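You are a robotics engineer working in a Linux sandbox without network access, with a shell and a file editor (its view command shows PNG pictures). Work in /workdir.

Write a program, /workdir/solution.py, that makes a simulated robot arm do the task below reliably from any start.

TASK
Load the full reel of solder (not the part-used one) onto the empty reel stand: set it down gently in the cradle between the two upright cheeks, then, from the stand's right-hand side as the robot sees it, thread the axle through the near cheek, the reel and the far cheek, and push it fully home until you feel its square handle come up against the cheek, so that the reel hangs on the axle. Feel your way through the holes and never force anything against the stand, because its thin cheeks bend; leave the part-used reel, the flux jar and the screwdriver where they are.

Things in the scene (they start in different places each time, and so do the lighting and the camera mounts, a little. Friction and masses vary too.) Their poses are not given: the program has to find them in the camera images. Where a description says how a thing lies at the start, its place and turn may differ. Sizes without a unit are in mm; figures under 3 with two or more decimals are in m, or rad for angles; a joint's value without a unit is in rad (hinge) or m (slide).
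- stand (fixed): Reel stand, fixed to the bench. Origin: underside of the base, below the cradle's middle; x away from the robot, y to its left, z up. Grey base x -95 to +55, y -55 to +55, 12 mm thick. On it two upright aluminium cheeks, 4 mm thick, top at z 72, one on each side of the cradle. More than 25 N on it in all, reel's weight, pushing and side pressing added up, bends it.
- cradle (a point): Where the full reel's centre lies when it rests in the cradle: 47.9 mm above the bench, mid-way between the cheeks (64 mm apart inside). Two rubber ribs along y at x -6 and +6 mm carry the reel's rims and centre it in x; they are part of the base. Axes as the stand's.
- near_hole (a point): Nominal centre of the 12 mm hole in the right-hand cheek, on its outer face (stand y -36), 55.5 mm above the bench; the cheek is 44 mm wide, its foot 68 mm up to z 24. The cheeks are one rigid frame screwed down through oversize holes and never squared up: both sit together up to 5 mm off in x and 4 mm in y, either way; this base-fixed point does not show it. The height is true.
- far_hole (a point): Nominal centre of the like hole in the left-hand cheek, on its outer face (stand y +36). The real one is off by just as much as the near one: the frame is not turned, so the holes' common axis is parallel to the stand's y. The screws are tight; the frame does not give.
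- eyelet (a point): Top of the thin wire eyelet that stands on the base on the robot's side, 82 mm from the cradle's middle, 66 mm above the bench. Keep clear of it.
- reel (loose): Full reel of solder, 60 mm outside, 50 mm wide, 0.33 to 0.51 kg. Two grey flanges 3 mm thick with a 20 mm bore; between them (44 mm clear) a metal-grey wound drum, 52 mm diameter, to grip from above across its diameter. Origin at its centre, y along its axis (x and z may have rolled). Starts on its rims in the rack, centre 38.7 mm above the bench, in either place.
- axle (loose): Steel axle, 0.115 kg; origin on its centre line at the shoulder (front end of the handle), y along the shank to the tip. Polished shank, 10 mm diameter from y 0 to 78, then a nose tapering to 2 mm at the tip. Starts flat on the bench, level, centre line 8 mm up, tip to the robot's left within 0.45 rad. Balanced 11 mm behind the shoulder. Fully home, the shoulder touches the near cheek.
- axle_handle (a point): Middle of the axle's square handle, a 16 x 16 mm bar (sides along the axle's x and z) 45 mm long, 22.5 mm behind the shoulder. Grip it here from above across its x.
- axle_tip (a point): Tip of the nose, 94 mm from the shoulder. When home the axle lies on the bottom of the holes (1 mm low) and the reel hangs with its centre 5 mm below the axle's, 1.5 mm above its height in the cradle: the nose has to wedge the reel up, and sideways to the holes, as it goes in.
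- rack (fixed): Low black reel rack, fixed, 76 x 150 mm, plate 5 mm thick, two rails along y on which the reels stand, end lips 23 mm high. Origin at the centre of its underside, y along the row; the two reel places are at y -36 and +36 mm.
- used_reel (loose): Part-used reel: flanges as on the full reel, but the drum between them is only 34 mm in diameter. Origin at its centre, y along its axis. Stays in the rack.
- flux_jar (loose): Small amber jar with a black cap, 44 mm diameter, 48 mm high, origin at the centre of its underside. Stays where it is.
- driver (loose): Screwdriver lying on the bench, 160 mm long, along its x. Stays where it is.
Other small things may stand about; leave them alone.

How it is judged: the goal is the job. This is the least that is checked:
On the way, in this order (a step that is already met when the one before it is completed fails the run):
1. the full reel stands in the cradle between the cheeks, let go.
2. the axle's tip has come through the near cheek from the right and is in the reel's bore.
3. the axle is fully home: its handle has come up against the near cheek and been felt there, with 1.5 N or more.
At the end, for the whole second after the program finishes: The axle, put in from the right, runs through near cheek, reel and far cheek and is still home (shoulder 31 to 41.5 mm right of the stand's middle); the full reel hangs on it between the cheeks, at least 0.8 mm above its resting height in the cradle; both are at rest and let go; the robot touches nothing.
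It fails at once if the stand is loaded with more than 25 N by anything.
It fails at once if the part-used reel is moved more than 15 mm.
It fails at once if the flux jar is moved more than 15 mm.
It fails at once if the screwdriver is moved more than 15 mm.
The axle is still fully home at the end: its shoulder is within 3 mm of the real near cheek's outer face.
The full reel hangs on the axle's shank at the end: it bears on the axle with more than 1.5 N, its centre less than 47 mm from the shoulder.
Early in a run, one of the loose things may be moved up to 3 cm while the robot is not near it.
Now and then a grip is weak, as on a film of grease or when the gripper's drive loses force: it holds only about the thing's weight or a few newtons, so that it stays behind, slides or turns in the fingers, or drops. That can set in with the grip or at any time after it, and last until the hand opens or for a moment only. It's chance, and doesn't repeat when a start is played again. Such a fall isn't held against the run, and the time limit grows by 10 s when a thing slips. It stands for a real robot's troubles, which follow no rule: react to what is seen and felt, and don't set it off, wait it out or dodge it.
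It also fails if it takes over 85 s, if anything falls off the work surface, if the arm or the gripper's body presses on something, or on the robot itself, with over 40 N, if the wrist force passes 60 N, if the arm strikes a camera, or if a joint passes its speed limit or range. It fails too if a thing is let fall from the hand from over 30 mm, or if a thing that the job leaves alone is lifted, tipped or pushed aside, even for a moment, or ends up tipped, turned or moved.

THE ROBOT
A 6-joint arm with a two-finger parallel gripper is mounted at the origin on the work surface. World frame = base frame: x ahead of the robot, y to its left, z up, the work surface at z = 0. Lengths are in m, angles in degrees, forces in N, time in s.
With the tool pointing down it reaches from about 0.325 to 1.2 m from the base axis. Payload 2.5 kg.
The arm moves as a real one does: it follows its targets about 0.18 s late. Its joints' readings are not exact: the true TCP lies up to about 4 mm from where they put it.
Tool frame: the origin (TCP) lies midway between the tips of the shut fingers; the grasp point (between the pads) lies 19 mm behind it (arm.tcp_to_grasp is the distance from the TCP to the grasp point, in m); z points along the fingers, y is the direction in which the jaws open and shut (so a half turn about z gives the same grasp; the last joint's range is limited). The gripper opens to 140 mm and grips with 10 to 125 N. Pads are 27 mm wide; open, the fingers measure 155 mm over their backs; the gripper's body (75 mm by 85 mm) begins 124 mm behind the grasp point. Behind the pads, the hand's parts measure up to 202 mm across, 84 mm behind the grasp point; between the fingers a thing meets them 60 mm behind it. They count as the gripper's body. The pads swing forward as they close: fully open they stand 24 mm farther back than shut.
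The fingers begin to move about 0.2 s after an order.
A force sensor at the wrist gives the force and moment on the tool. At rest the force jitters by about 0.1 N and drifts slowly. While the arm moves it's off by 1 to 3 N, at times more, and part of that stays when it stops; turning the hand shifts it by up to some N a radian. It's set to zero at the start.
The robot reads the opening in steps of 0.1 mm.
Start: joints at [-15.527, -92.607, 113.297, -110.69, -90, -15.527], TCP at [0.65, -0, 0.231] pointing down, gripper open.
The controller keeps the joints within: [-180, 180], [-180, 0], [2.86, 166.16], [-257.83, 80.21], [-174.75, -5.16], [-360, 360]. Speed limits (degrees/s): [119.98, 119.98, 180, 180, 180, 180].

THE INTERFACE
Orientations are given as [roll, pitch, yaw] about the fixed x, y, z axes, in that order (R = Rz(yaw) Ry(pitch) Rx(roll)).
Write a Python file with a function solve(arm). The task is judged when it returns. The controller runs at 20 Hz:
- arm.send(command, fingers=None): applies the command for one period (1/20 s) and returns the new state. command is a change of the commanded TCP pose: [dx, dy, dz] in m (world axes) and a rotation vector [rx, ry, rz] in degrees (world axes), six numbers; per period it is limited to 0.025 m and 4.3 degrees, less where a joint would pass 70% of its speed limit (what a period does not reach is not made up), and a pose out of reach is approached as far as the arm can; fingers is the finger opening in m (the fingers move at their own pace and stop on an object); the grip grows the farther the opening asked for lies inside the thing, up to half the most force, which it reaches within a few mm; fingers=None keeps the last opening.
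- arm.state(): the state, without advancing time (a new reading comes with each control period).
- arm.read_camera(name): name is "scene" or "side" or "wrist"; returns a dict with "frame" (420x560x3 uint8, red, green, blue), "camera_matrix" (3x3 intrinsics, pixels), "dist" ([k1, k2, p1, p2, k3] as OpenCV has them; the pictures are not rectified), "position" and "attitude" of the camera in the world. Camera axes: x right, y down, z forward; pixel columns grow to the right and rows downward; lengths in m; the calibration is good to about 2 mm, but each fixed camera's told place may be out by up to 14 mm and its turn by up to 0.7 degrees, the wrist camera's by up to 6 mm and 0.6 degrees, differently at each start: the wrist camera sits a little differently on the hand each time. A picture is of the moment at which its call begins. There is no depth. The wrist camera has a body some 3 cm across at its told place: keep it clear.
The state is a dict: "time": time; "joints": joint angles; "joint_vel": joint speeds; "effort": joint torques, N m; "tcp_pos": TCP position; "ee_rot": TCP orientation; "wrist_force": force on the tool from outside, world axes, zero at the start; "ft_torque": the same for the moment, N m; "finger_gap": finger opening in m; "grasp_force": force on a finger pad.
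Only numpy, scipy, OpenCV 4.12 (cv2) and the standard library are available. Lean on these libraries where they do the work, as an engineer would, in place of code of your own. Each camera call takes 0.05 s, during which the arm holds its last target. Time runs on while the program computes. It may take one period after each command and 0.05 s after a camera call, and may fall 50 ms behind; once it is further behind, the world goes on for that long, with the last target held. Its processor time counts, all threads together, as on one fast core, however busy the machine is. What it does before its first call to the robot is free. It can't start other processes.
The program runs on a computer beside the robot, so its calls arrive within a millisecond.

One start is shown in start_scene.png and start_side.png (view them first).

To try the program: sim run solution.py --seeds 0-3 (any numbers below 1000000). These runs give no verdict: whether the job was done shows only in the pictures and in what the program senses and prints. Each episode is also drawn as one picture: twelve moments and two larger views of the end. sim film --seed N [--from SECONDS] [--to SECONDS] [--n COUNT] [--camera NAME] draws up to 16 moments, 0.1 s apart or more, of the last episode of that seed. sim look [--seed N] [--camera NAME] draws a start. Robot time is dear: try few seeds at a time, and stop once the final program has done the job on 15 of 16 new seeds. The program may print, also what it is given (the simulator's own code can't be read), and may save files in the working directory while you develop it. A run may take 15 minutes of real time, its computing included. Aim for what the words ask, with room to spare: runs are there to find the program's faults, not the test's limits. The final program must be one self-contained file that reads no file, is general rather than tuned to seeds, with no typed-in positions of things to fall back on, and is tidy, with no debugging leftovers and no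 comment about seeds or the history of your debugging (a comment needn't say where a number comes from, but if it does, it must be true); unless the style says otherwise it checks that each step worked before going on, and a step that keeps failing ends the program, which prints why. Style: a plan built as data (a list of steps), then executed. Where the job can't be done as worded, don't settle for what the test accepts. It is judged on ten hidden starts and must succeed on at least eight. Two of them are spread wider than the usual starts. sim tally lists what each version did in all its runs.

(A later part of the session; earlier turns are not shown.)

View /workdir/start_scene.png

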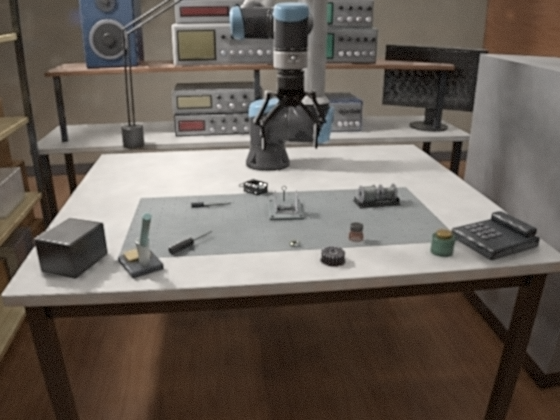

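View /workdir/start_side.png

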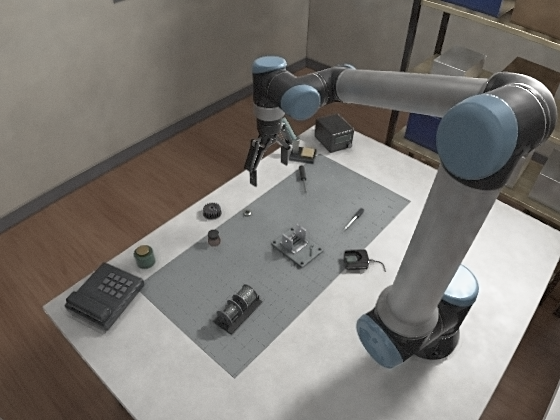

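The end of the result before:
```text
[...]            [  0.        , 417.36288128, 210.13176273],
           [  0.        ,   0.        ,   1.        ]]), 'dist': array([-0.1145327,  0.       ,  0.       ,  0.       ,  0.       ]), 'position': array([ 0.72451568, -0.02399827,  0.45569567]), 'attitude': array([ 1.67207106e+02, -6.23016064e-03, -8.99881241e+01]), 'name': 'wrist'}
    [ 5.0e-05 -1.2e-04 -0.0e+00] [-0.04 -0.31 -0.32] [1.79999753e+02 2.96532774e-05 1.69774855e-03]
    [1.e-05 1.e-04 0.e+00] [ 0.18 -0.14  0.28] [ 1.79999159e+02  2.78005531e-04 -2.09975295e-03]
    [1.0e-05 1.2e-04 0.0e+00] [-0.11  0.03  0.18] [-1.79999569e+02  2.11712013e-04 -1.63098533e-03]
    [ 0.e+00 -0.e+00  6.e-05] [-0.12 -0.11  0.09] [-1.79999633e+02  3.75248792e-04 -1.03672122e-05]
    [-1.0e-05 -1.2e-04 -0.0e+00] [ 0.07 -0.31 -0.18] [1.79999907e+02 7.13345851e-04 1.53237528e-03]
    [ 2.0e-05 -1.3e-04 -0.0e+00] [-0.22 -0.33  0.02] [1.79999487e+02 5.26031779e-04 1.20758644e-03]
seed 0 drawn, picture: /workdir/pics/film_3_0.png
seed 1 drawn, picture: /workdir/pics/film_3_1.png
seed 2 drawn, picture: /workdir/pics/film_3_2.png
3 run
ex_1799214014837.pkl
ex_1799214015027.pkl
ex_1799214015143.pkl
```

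```bash
cd /workdir; cat > dev/mont.py <<'E'
import sys,pickle,cv2,numpy as np
def mont(ims,cols,path,sc=1):
    ims=list(ims)
    while len(ims)%cols: ims.append(np.zeros_like(ims[0]))
    m=np.vstack([np.hstack(ims[i:i+cols]) for i in range(0,len(ims),cols)])
    cv2.imwrite(path,cv2.resize(m[...,::-1],None,fx=sc,fy=sc,interpolation=cv2.INTER_CUBIC))
E
cd dev; python3 -c "
from mont import *;import glob
for i,f in enumerate(sorted(glob.glob('data/ex_*'))):
    d=pickle.load(open(f,'rb')); mont([c['frame'] for c in d[3:]],3,'m%d.png'%i)
"
```

View /workdir/dev/m0.png

View /workdir/dev/m1.png

View /workdir/dev/m2.png

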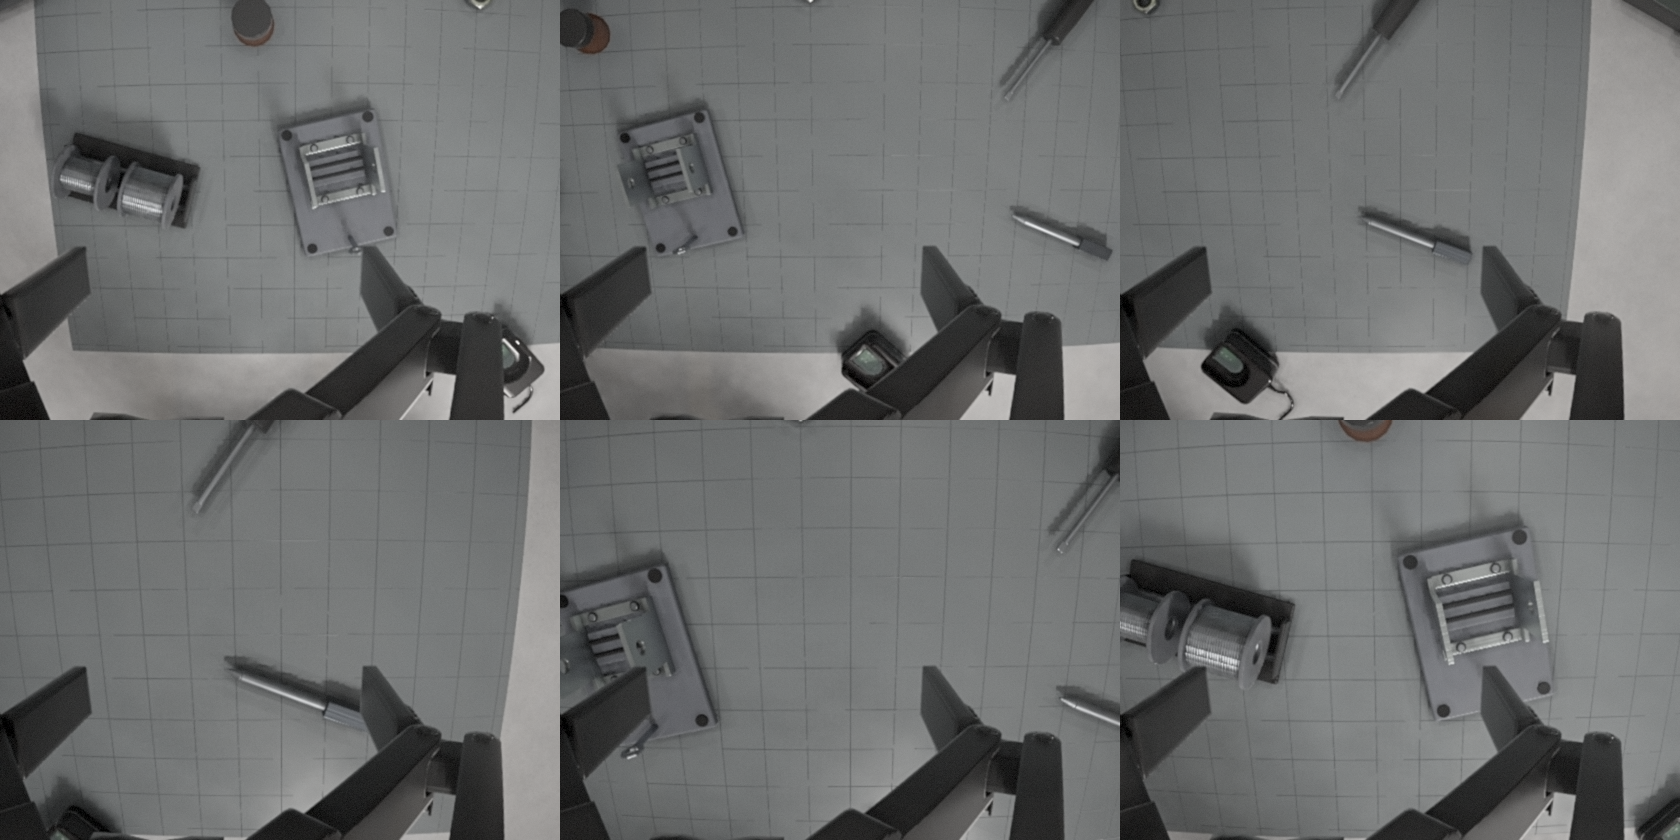

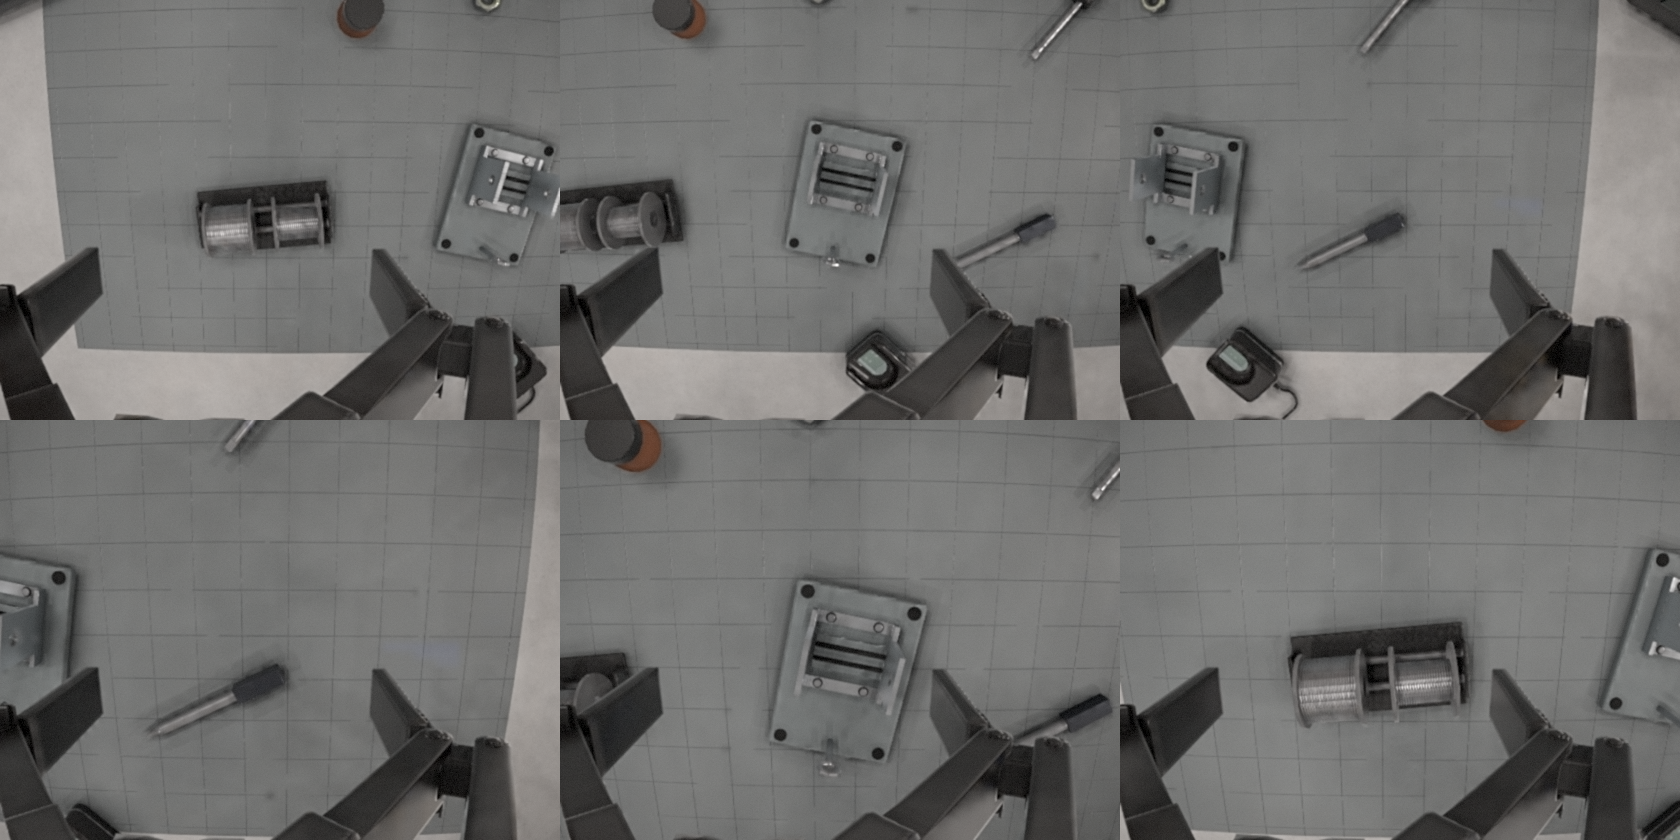

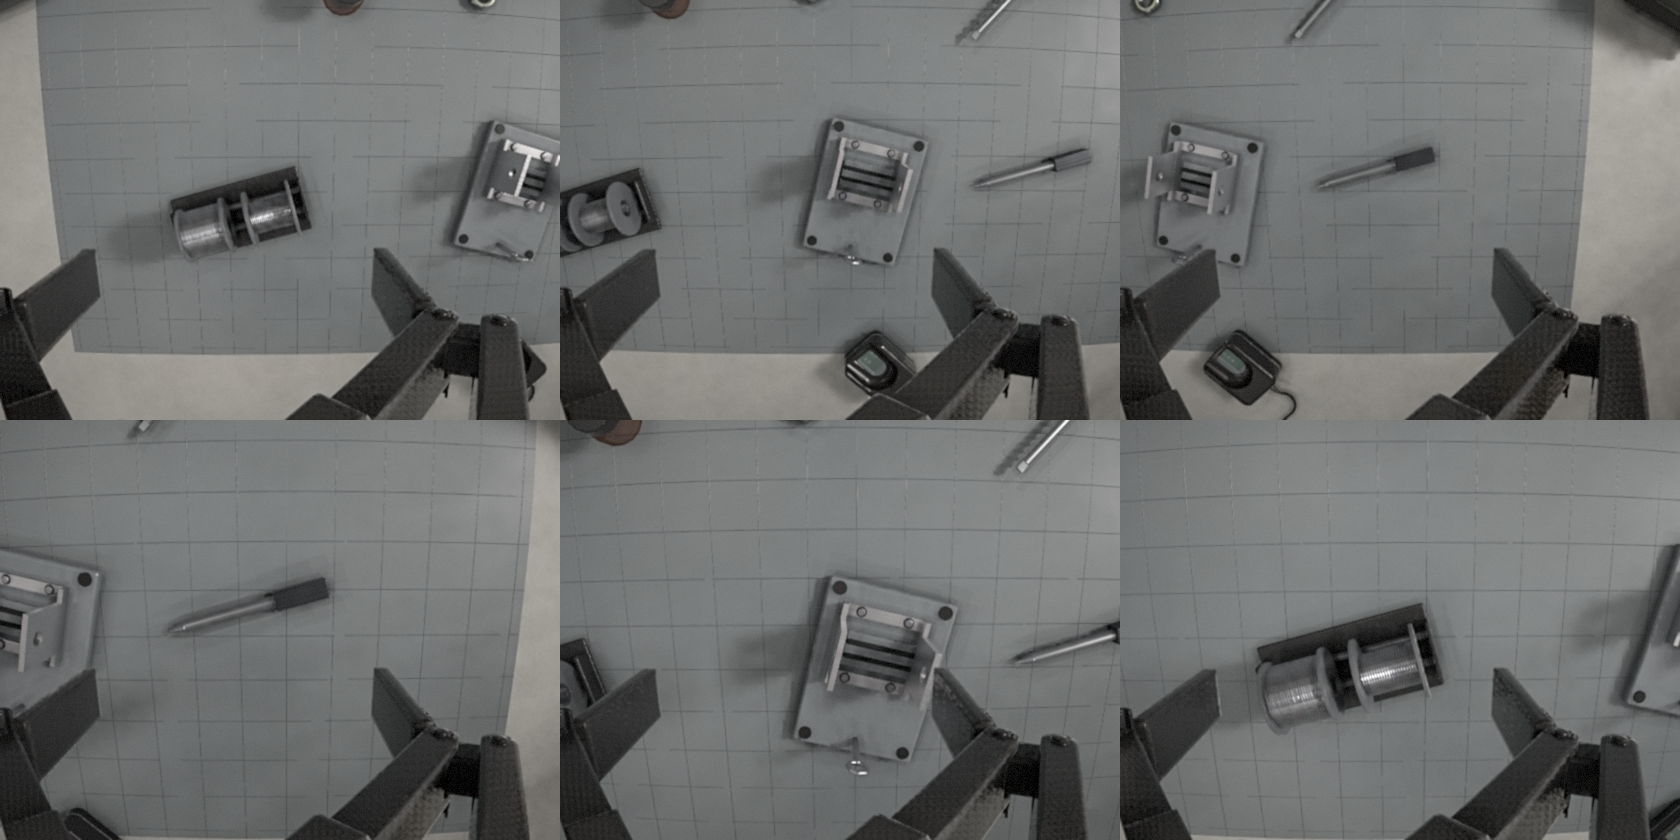

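```bash
cd /workdir/dev; python3 -c "
from mont import *;import glob
D=[pickle.load(open(f,'rb')) for f in sorted(glob.glob('data/ex_*'))]
def cr(i,j,x,y): return D[i][3+j]['frame'][y-105:y+105,x-105:x+105]
mont([cr(0,5,355,205),cr(1,4,287,255),cr(2,4,315,255),cr(0,5,105,205),cr(1,5,260,250),cr(2,5,230,245),cr(0,3,300,265),cr(1,3,220,280),cr(2,3,245,185)],3,'z.png',2.6)
"
```

View /workdir/dev/z.png

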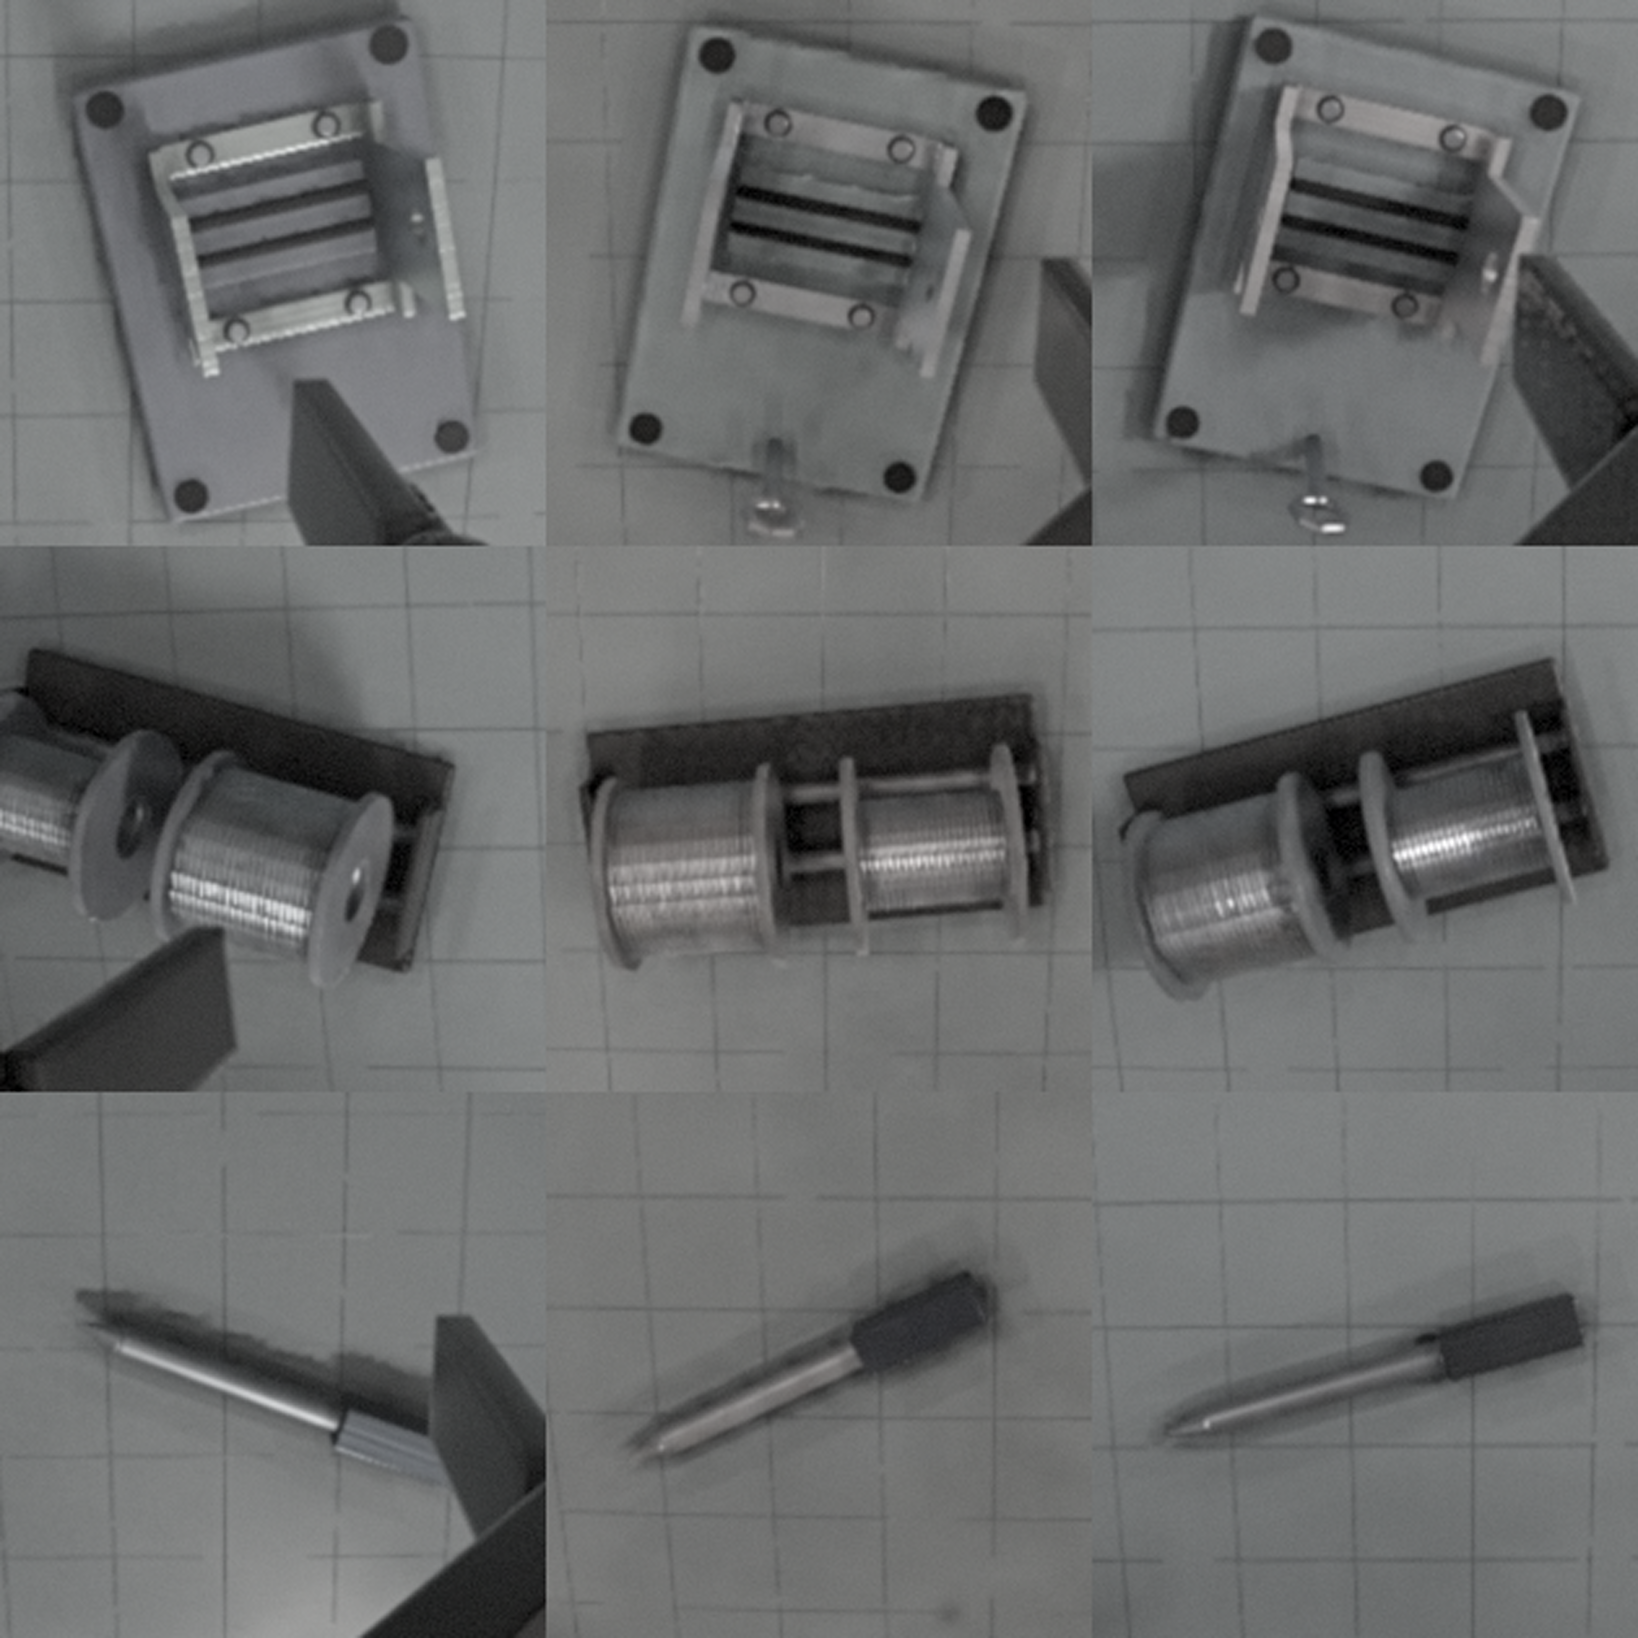

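```bash
cd /workdir/dev; cat > v0.py <<'E'
import itertools, numpy as np, cv2
from scipy.spatial.transform import Rotation as Rot
from scipy.optimize import least_squares
def Rz(a): return Rot.from_euler('z',a).as_matrix()
class View:
    def __init__(s,c):
        K=c['camera_matrix']; s.K=K.copy(); s.K[:2,2]+=(20,10)
        m=cv2.initUndistortRectifyMap(K,c['dist'],None,s.K,(600,440),cv2.CV_32FC1)
        s.rgb=cv2.remap(c['frame'],*m,cv2.INTER_CUBIC,borderMode=cv2.BORDER_REPLICATE)
        s.g=cv2.cvtColor(s.rgb.astype(np.float32),cv2.COLOR_RGB2GRAY)
        s.p=np.array(c['position']); s.R=Rot.from_euler('xyz',c['attitude'],degrees=True).as_matrix()
        s.p0,s.R0=s.p,s.R
    def mount(s,m):
        s.p=s.p0+s.R0@m[:3]; s.R=s.R0@Rot.from_rotvec(m[3:]).as_matrix()
    def proj(s,P):
        h=(P-s.p)@s.R@s.K.T; return h[...,:2]/h[...,2:]
    def plane(s,uv,z):
        d=np.c_[uv,np.ones(len(uv))]@np.linalg.inv(s.K).T@s.R.T
        return s.p+d*((z-s.p[2])/d[:,2:])
def dots(v):
    r=0.005*v.K[0,0]/v.p[2]
    g=cv2.GaussianBlur(v.g,(0,0),.7); k=int(r*3.2)|1
    bg=cv2.morphologyEx(g,cv2.MORPH_CLOSE,np.ones((k,k)))
    n,l,st,c=cv2.connectedComponentsWithStats((g<.7*bg).astype(np.uint8))
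    out=[]
    for i in range(1,n):
        x,y,w,h,a=st[i]
        if .45<a/(np.pi*r*r)<1.9 and .7<w/h<1.43 and a>.62*w*h: out.append(c[i])
    return np.array(out).reshape(-1,2)
DOTS=np.array([[.045,.045,.013],[.045,-.045,.013],[-.085,.045,.013],[-.085,-.045,.013]])
def stand(v):
    uv=dots(v)
    if len(uv)<3: return
    P=v.plane(uv,.013); z=P[:,0]+1j*P[:,1]; m=DOTS[:,0]+1j*DOTS[:,1]; best=None
    for i,j in itertools.permutations(range(len(z)),2):
        for a,b in ((0,3),(1,2)):
            q=(z[i]-z[j])/(m[a]-m[b])
            if abs(abs(q)-1)>.06 or q.real<0: continue
            o=z[i]-q*m[a]; d=abs((o+q*m)[:,None]-z); ok=d.min(1)<.004
            if ok.sum()>=3 and (best is None or ok.sum()>best[1].sum()): best=(np.array([o.real,o.imag,np.angle(q)]),ok,uv[d.argmin(1)])
    return best
E
python3 -c "
from v0 import *;import glob,pickle
np.set_printoptions(precision=4,suppress=True)
for f in sorted(glob.glob('data/ex_*')):
  for c in pickle.load(open(f,'rb'))[2:]:
    v=View(c);b=stand(v)
    if b:
      P=v.plane(b[2],.013);print(b[0],b[1],np.linalg.norm(P[[0,2,0,1]]-P[[1,3,2,3]],axis=1))
  print()
"
cat v0.py > ex2.py; cat >> ex2.py <<'E'
import pickle,time
def solve(arm):
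    s=arm.state(); out=[]
    def snap(n='wrist'):
        c=arm.read_camera(n); c['state']=arm.state(); c['name']=n; out.append(c); return c
    snap('scene');snap('side')
    p=np.array(s['tcp_pos']); R=Rot.from_euler('xyz',s['ee_rot'],degrees=True)
    def go(q,yaw,T):
        nonlocal p,R
        Rq=Rot.from_euler('xyz',[np.pi,0,yaw])
        n=int(T*20); d=np.array(q)-p; w=(Rq*R.inv()).as_rotvec(degrees=True); last=0
        for i in range(1,n+1):
            u=i/n; u=u*u*(3-2*u); arm.send(np.r_[d,w]*(u-last)); last=u
        p=np.array(q,float);R=Rq;e=[]
        for i in range(10): s=arm.send(np.zeros(6)); e.append(np.linalg.norm(s['tcp_pos']-p)*1e3)
        print(np.round(e,2),np.round(s['wrist_force'],2),np.round(s['ee_rot'],2),np.degrees(yaw))
    go([.55,0.05,.3],0,1); b=stand(View(snap()))[0]
    def over(x,y,z,yaw,T):
        go(np.array([x,y,z])-Rz(yaw)@[.06,-.02,0],yaw,T); snap()
    over(b[0]-.02,b[1],.12,b[2],1.2)
    over(b[0]-.02,b[1],.12,b[2]-np.pi/2,1.8)
    over(b[0]-.02,b[1],.2,b[2],1.8)
    over(b[0]-.02,b[1],.12,b[2]+np.pi/2,1.8)
    over(.58,.33,.28,np.pi/2,1.5)
    over(.58,.33,.14,np.pi/2,1)
    over(.58,-.27,.28,np.pi/2,2.5)
    over(.58,-.27,.1,np.pi/2,1)
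    pickle.dump(out,open('dev/data/e2_%d.pkl'%(time.time()*1000),'wb'))
E
cd ..; sim run dev/ex2.py --seeds 3-5; cd dev;  python3 -c "
from mont import *;import glob
mont([c['frame'] for f in sorted(glob.glob('data/e2_*')) for j,c in enumerate(pickle.load(open(f,'rb'))) if j in(2,6,7,8,9,10)],3,'m0.png',.75)
"
```

View /workdir/dev/m0.png

```text
[0.5694 0.1624 0.2215] [ True False  True  True] [0.     0.0908 0.1325 0.1604]
[0.5693 0.1619 0.2222] [ True False  True  True] [0.     0.0907 0.1328 0.1604]

[ 0.5564 -0.0332 -0.2136] [ True  True  True  True] [0.0905 0.09   0.1321 0.1321]
[ 0.555  -0.0336 -0.2193] [ True  True  True  True] [0.0907 0.0901 0.1327 0.1331]
[ 0.5564 -0.0341 -0.2166] [ True  True  True  True] [0.0905 0.0901 0.1323 0.133 ]
[ 0.5577 -0.0361 -0.2019] [ True  True  True  True] [0.0898 0.0916 0.1317 0.1315]
[ 0.5559 -0.0334 -0.2135] [ True  True  True  True] [0.0904 0.0902 0.1322 0.132 ]

[ 0.5572 -0.0573 -0.2421] [ True  True  True  True] [0.0906 0.0905 0.1328 0.1328]
[ 0.5589 -0.0559 -0.2472] [ True False  True  True] [0.079  0.0893 0.1321 0.1193]
[ 0.5583 -0.057  -0.2407] [ True  True  True  True] [0.091  0.0906 0.133  0.1328]
[ 0.557  -0.0554 -0.2397] [ True  True  True  True] [0.0915 0.0913 0.1334 0.1333]
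[ 0.5575 -0.0582 -0.242 ] [ True  True  True  True] [0.0912 0.0909 0.1335 0.1331]

seed 3: ran (19.95 s)
  peaks (forces smoothed over 0.04 s; joint_speed as a share of its limit): {'wrist_N': 1.18, 'joint_speed': 0.44}
  printed:
    [8.51 5.34 3.26 1.97 1.18 0.7  0.44 0.25 0.15 0.09] [-0.04 -0.36 -0.31] [180.  -0.   0.] 0.0
    [8.66 5.4  3.2  1.89 1.12 0.66 0.4  0.25 0.14 0.08] [ 0.06 -0.2  -0.17] [-180.      0.      2.89] 2.891006137978552
    [2.01 1.26 0.77 0.47 0.28 0.17 0.11 0.06 0.03 0.03] [-0.06 -0.51 -0.51] [180.    -0.   -87.09] -87.10899386202145
    [2.68 1.67 1.02 0.62 0.39 0.22 0.13 0.07 0.04 0.03] [ 0.05 -0.14 -0.39] [180.     0.     2.87] 2.891006137978552
    [2.69 1.68 1.02 0.62 0.36 0.22 0.12 0.07 0.04 0.02] [-0.61 -0.25 -0.4 ] [-180.     -0.     92.87] 92.89100613797855
    [10.42  6.49  3.96  2.38  1.43  0.83  0.5   0.3   0.18  0.11] [-0.44 -0.54 -0.32] [180.  -0.  90.] 90.0
    [8.9  5.45 3.25 1.93 1.14 0.67 0.4  0.23 0.14 0.08] [-0.81 -0.08  0.09] [-180.    0.   90.] 90.0
    [7.34 4.54 2.75 1.63 0.98 0.58 0.33 0.21 0.11 0.06] [-0.68  0.18 -0.34] [180.   0.  90.] 90.0
    [11.45  7.01  4.17  2.47  1.44  0.85  0.5   0.3   0.17  0.1 ] [-0.24 -0.25 -0.35] [-180.   -0.   90.] 90.0
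seed 4: ran (19.95 s)
  peaks (forces smoothed over 0.04 s; joint_speed as a share of its limit): {'wrist_N': 1.18, 'joint_speed': 0.44}
  printed:
    [8.52 5.34 3.27 1.97 1.18 0.71 0.44 0.25 0.15 0.09] [0.06 0.18 0.26] [180.  -0.   0.] 0.0
    [8.77 5.49 3.31 1.98 1.18 0.69 0.42 0.25 0.14 0.09] [0.13 0.73 0.37] [180.     0.   -11.97] -11.972859509739502
    [1.99 1.24 0.76 0.46 0.28 0.17 0.09 0.06 0.03 0.02] [0.44 1.11 0.04] [ 180.     -0.   -101.95] -101.9728595097395
    [2.68 1.68 1.03 0.62 0.38 0.22 0.13 0.08 0.05 0.03] [ 0.73  0.49 -0.4 ] [180.  -0. -12.] -11.972859509739502
    [2.66 1.66 1.   0.6  0.35 0.21 0.13 0.07 0.04 0.03] [0.84 0.36 0.24] [180.  -0.  78.] 78.0271404902605
    [11.21  6.99  4.24  2.55  1.52  0.91  0.54  0.33  0.18  0.12] [ 1.13 -0.08 -0.11] [180.  -0.  90.] 90.0
    [8.91 5.45 3.25 1.93 1.14 0.68 0.41 0.24 0.14 0.09] [1.16 0.11 0.2 ] [-180.   -0.   90.] 90.0
    [7.34 4.56 2.75 1.63 0.99 0.59 0.35 0.2  0.12 0.07] [ 1.17 -0.13  0.22] [180.  -0.  90.] 90.0
    [11.45  7.03  4.18  2.47  1.45  0.86  0.51  0.29  0.17  0.1 ] [ 1.08 -0.14 -0.06] [-180.   -0.   90.] 90.0
seed 5: ran (19.95 s)
  peaks (forces smoothed over 0.04 s; joint_speed as a share of its limit): {'wrist_N': 1.19, 'joint_speed': 0.45}
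  printed:
    [8.52 5.34 3.27 1.97 1.18 0.7  0.44 0.25 0.15 0.09] [-0.   -0.45  0.02] [180.  -0.  -0.] 0.0
    [10.18  6.36  3.79  2.23  1.32  0.78  0.46  0.27  0.16  0.1 ] [ 0.17 -0.31 -0.02] [180.     0.    -6.56] -6.56455686530526
    [2.   1.25 0.77 0.47 0.28 0.18 0.11 0.06 0.03 0.03] [ 1.08 -0.97 -0.53] [180.     0.   -96.54] -96.56455686530525
    [2.69 1.68 1.03 0.62 0.39 0.23 0.13 0.08 0.04 0.03] [ 0.18 -0.13 -0.37] [-180.      0.     -6.59] -6.56455686530526
    [2.68 1.66 1.01 0.61 0.36 0.21 0.13 0.07 0.04 0.03] [-0.11 -0.65 -0.22] [-180.      0.     83.41] 83.43544313469475
    [8.58 5.34 3.25 1.96 1.17 0.68 0.41 0.25 0.16 0.09] [-0.11 -1.13 -0.3 ] [180.   0.  90.] 90.0
    [8.9  5.44 3.25 1.93 1.14 0.67 0.39 0.23 0.13 0.08] [-0.01 -0.94  0.32] [-180.    0.   90.] 90.0
    [7.34 4.56 2.75 1.63 1.   0.58 0.35 0.21 0.11 0.06] [-0.34 -1.01  0.12] [180.   0.  90.] 90.0
    [11.44  7.02  4.18  2.46  1.45  0.86  0.5   0.29  0.18  0.09] [ 0.08 -0.77  0.11] [-180.   -0.   90.] 90.0
seed 3 drawn, picture: /workdir/pics/film_6_3.png
seed 4 drawn, picture: /workdir/pics/film_6_4.png
seed 5 drawn, picture: /workdir/pics/film_6_5.png
3 run
```

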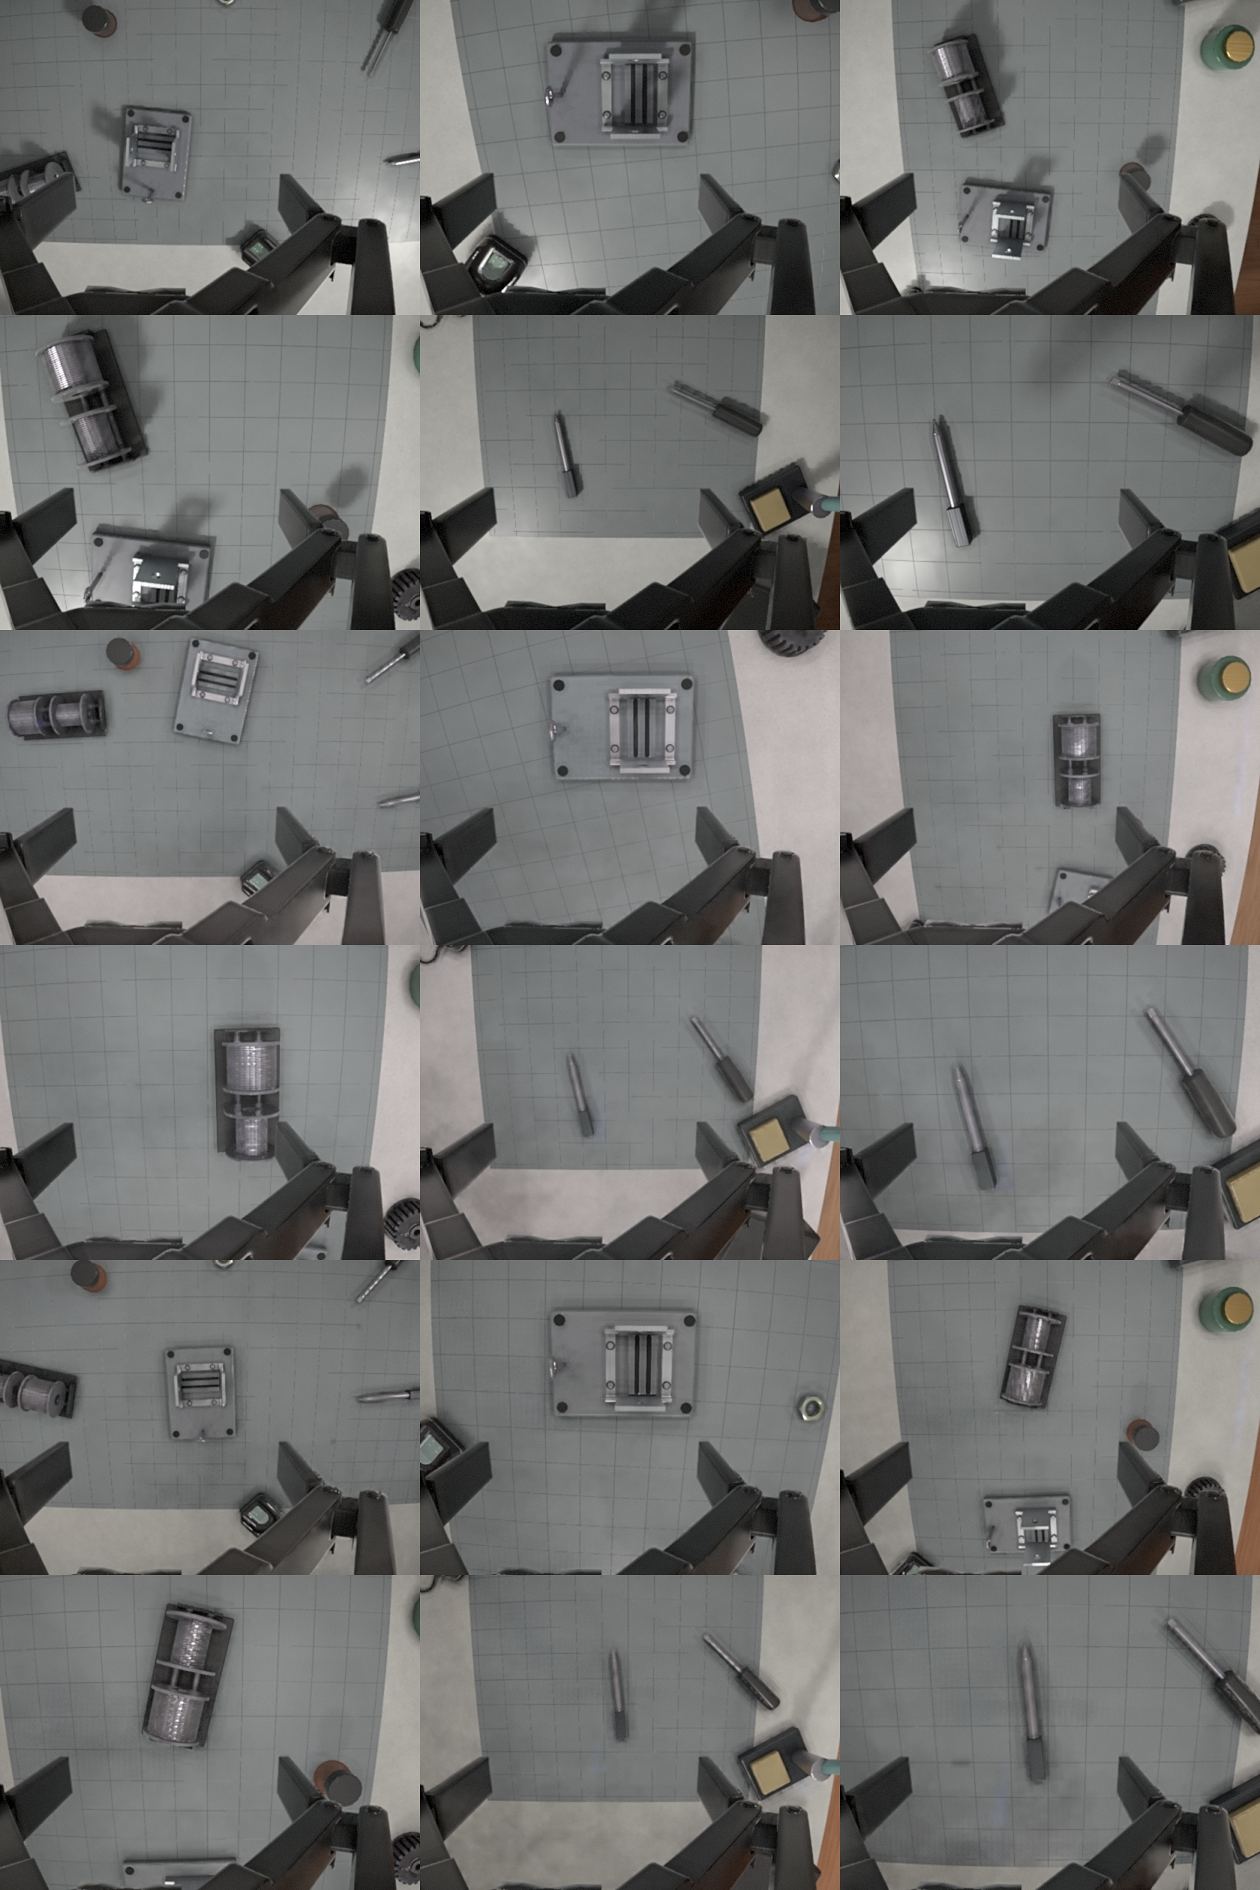

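```bash
cd /workdir/dev; cat > ba.py <<'E'
from v0 import *;import glob,pickle
from mont import mont
from scipy.ndimage import map_coordinates
np.set_printoptions(precision=2,suppress=True,linewidth=150)
def refine(v,uv):
    r=0.005*v.K[0,0]/v.p[2]; n=int(r+3)
    for _ in range(3):
        p=cv2.getRectSubPix(v.g,(2*n+1,2*n+1),tuple(map(float,uv))); y,x=np.mgrid[-n:n+1,-n:n+1]; d=np.hypot(x,y)
        lo=np.median(p[d<r-1.5]); hi=np.median(p[(d>r+1)&(d<r+3)])
        w=np.clip((.75-(p-lo)/(hi-lo))*2,0,1)*(d<r+2); uv=uv+np.array([(w*x).sum(),(w*y).sum()])/w.sum()
    return uv
ims=[]
for f in sorted(glob.glob('data/e2_*')):
    V=[View(c) for c in pickle.load(open(f,'rb'))[2:7]]; B=[stand(v) for v in V]
    U=[np.array([refine(v,u) for u in b[2]]) for v,b in zip(V,B)]
    for free,idx in((1,range(5)),(0,range(5)),(0,(0,1,4)),(0,(0,4))):
        def res(x):
            D=np.array([[1,1,0],[1,-1,0],[-1,1,0],[-1,-1,0]])*[.065+x[10],.045+x[11],0]+[-.02,0,.0125]
            W=D@Rot.from_rotvec([x[12],x[13],0]).as_matrix().T@Rz(x[9]).T+x[6:9]; r=[]
            for i in idx: V[i].mount(x[:6]); r.append((V[i].proj(W)-U[i])[B[i][1]].ravel()/.15)
            return np.r_[np.concatenate(r),x[:3]/.003,x[3:6]/.006,x[8]/.002,x[10:12]/(.01 if free else 1e-6),x[12:]/.003]
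        x=np.zeros(14);x[[6,7,9]]=B[1][0];o=least_squares(res,x,x_scale=1e-3);x=o.x
        print(x[:3]*1e3,np.degrees(x[3:6]),x[6:9]*1e3,np.degrees(x[9:10]),x[10:12]*1e3,np.degrees(x[12:]),'rms',o.fun[:-11].std()*.15)
        if free: xx=x
    x=xx
    for v in V: v.mount(x[:6])
    for z in (.016,.072):
      for i in (1,2,4):
        a=np.arange(-250,250)*.0002; X,Y=np.meshgrid(a,-a); P=np.dstack([X,Y,X*0+z])@Rz(x[9]).T+x[6:9]
        m=V[i].proj(P).astype(np.float32); im=cv2.remap(V[i].rgb,m,None,cv2.INTER_CUBIC)
        im[::50,::5]=(255,255,0);im[::5,::50]=(255,255,0);ims.append(im)
mont(ims[:12],3,'z.png')
E
python3 ba.py
```

View /workdir/dev/z.png

```text
Traceback (most recent call last):
  File "/workdir/dev/ba.py", line 15, in <module>
    U=[np.array([refine(v,u) for u in b[2]]) for v,b in zip(V,B)]
                                      ~^^^
TypeError: 'NoneType' object is not subscriptable
```

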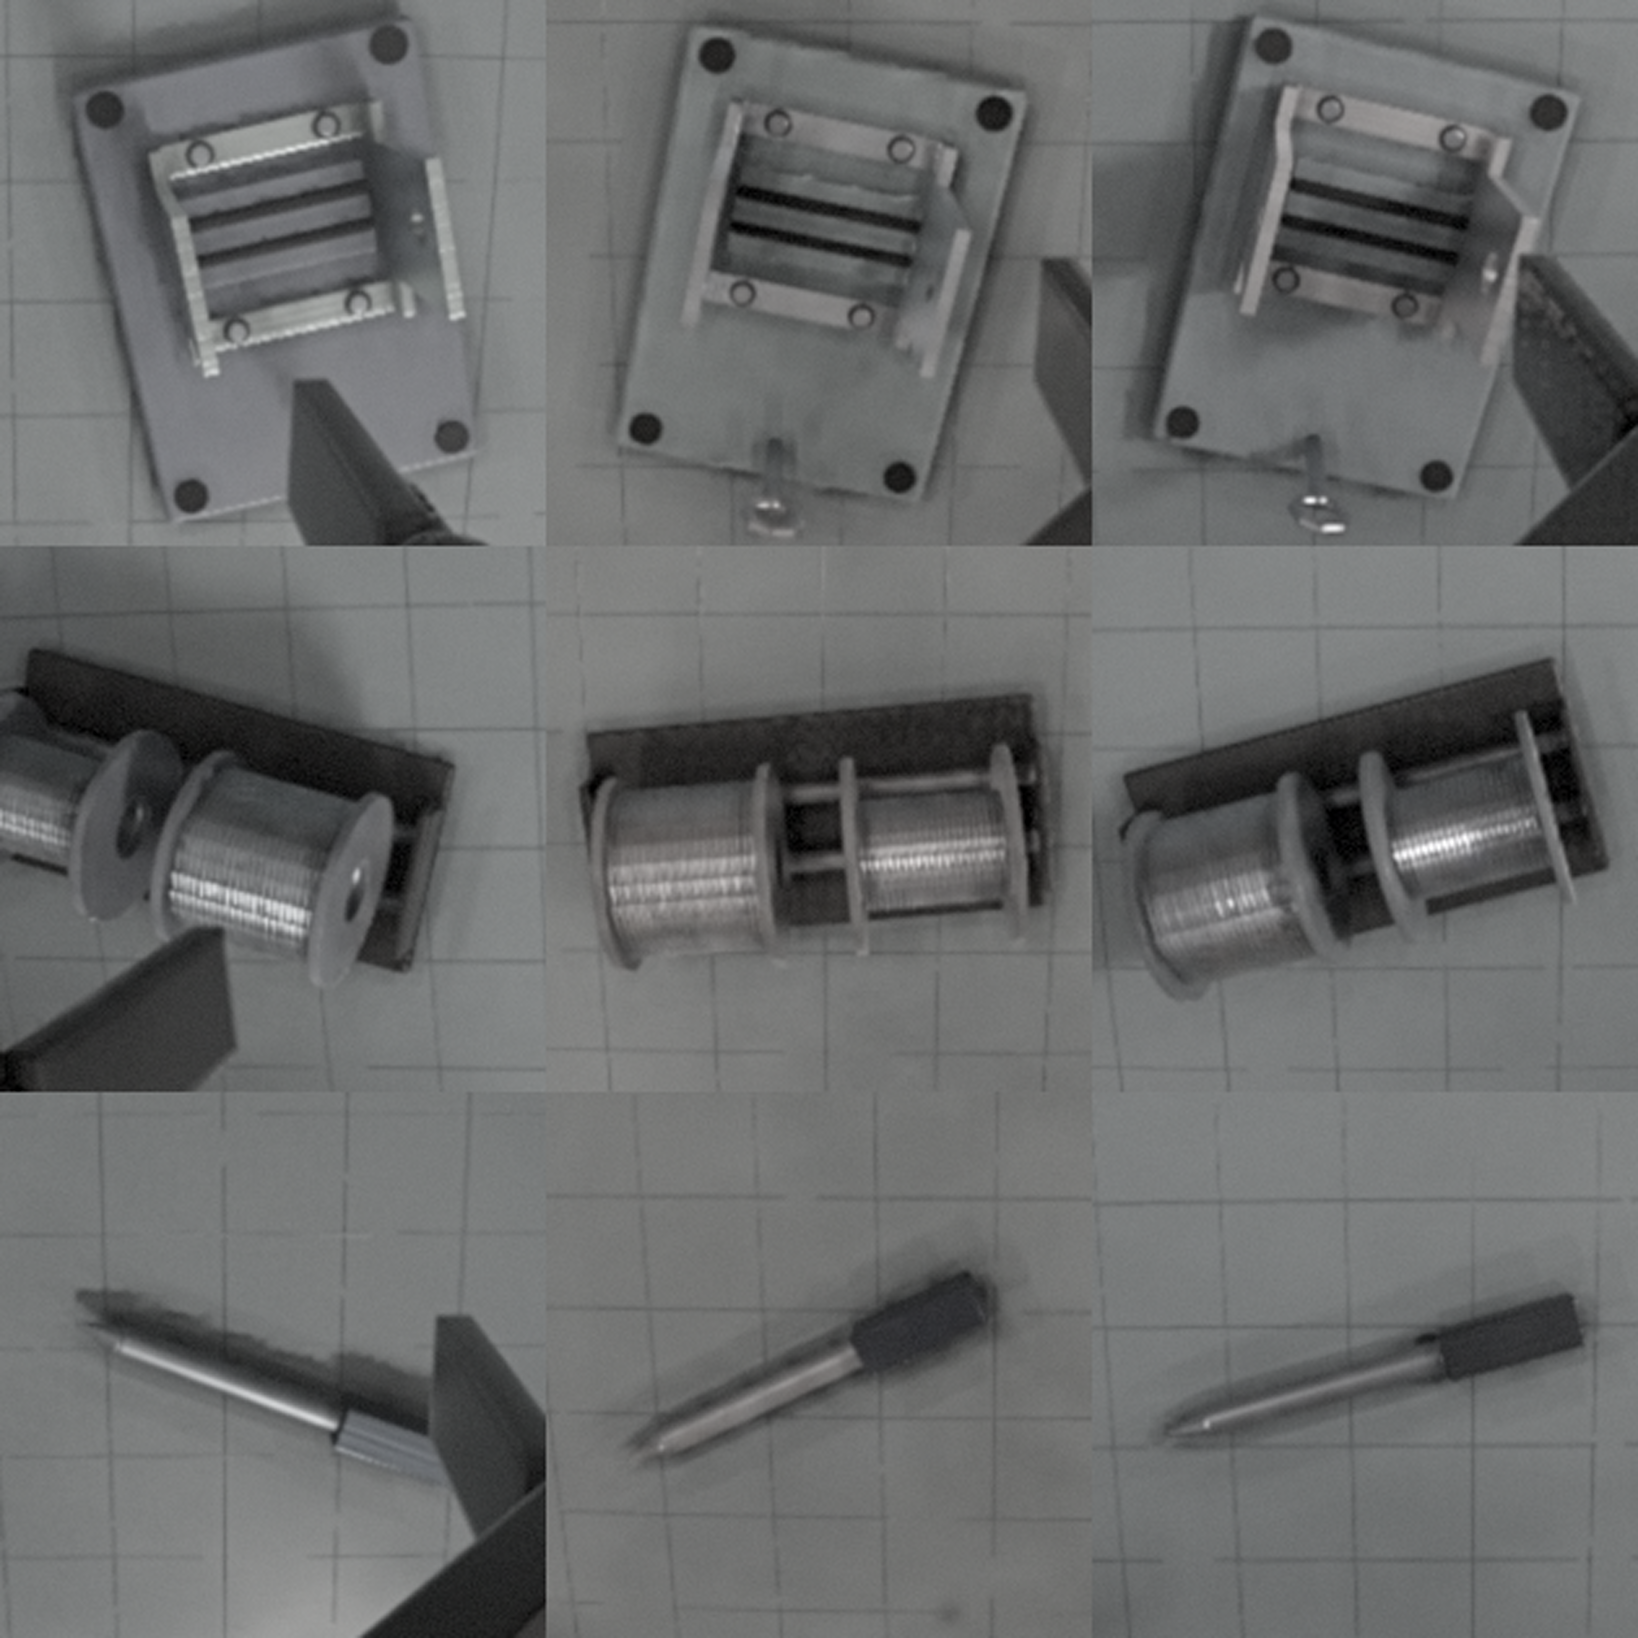

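```bash
cd /workdir/dev; python3 - <<'E'
s=open('v0.py').read()
a=s.index('def dots');b=s.index('DOTS=')
s=s[:a]+'''def dots(v):
    r=0.0052*v.K[0,0]/v.p[2]; n=int(r*1.3+1)
    t=np.clip(np.hypot(*np.mgrid[-n:n+1,-n:n+1])-r,-1,1).astype(np.float32)
    c=cv2.matchTemplate(v.g,t,cv2.TM_CCOEFF_NORMED)
    y,x=np.nonzero((c>.72)&(c==cv2.dilate(c,np.ones((7,7)))))
    return np.c_[x,y]+float(n)
'''+s[b:]
s=s.replace('.045,.045,.013],[.045,-.045,.013],[-.085,.045,.013],[-.085','.046,.045,.013],[.046,-.045,.013],[-.086,.045,.013],[-.086')
open('v0.py','w').write(s)
E
sed -i 's/^    U=/    print([(len(dots(v)),b[1].sum()) for v,b in zip(V,B)])\n    U=/' ba.py; python3 ba.py
```

```text
[(5, np.int64(4)), (3, np.int64(3)), (5, np.int64(4)), (5, np.int64(4)), (4, np.int64(4))]
[-2.55  2.34  0.21] [-0.37  0.14 -0.05] [526.68 115.98  -0.14] [-6.26] [1.33 0.21] [ 0.04 -0.15] rms 0.13220400099008106
[-1.74  0.48  3.34] [-0.58 -0.01 -0.06] [526.75 115.9    1.4 ] [-6.31] [ 0. -0.] [0.04 0.33] rms 0.5278071722825507
[-0.2   1.52  3.67] [-0.4  -0.17 -0.48] [526.87 115.83   1.44] [-5.93] [ 0. -0.] [0.1 0.3] rms 0.4968762533546636
[1.1  6.18 4.55] [ 0.19 -0.19 -0.06] [528.4  114.31   1.36] [-6.27] [ 0. -0.] [-0.01  0.2 ] rms 0.45933474286169934
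[(6, np.int64(4)), (4, np.int64(4)), (4, np.int64(4)), (5, np.int64(4)), (4, np.int64(4))]
[-0.82  0.19 -1.35] [-0.18  0.22  0.19] [682.99  10.45  -0.61] [-11.73] [1.2  0.12] [ 0.04 -0.07] rms 0.12664223190631654
[-1.23  0.3   1.9 ] [-0.07  0.29  0.15] [683.04  10.4    0.79] [-11.68] [ 0. -0.] [-0.04 -0.04] rms 0.5168705569017169
[-0.66  0.71  2.11] [0.01 0.21 0.24] [683.22  10.25   0.84] [-11.77] [ 0. -0.] [ 0.07 -0.13] rms 0.49194698468335757
[-0.03 -4.83  0.96] [-0.66 -0.    0.03] [682.73  12.14   0.89] [-11.61] [ 0. -0.] [ 0.05 -0.11] rms 0.44456833143682223
[(7, np.int64(4)), (3, np.int64(3)), (4, np.int64(4)), (4, np.int64(4)), (4, np.int64(4))]
[-1.06 -1.96  3.39] [-0.17  0.34 -0.1 ] [569.22  38.35   1.66] [2.65] [1.11 0.08] [-0.   -0.17] rms 0.13640413143543773
[-1.39 -3.21  5.98] [-0.31  0.37  0.02] [569.2   38.31   2.9 ] [2.5] [ 0. -0.] [0.1  0.07] rms 0.4932416289248887
[-1.2  -2.66  6.2 ] [-0.24  0.38 -0.14] [569.21  38.13   2.95] [2.63] [ 0. -0.] [0.18 0.04] rms 0.44087990357999113
[2.29 0.22 6.74] [ 0.23 -0.   -0.02] [570.6   37.96   2.9 ] [2.5] [ 0. -0.] [0.19 0.15] rms 0.4190443219134509
```

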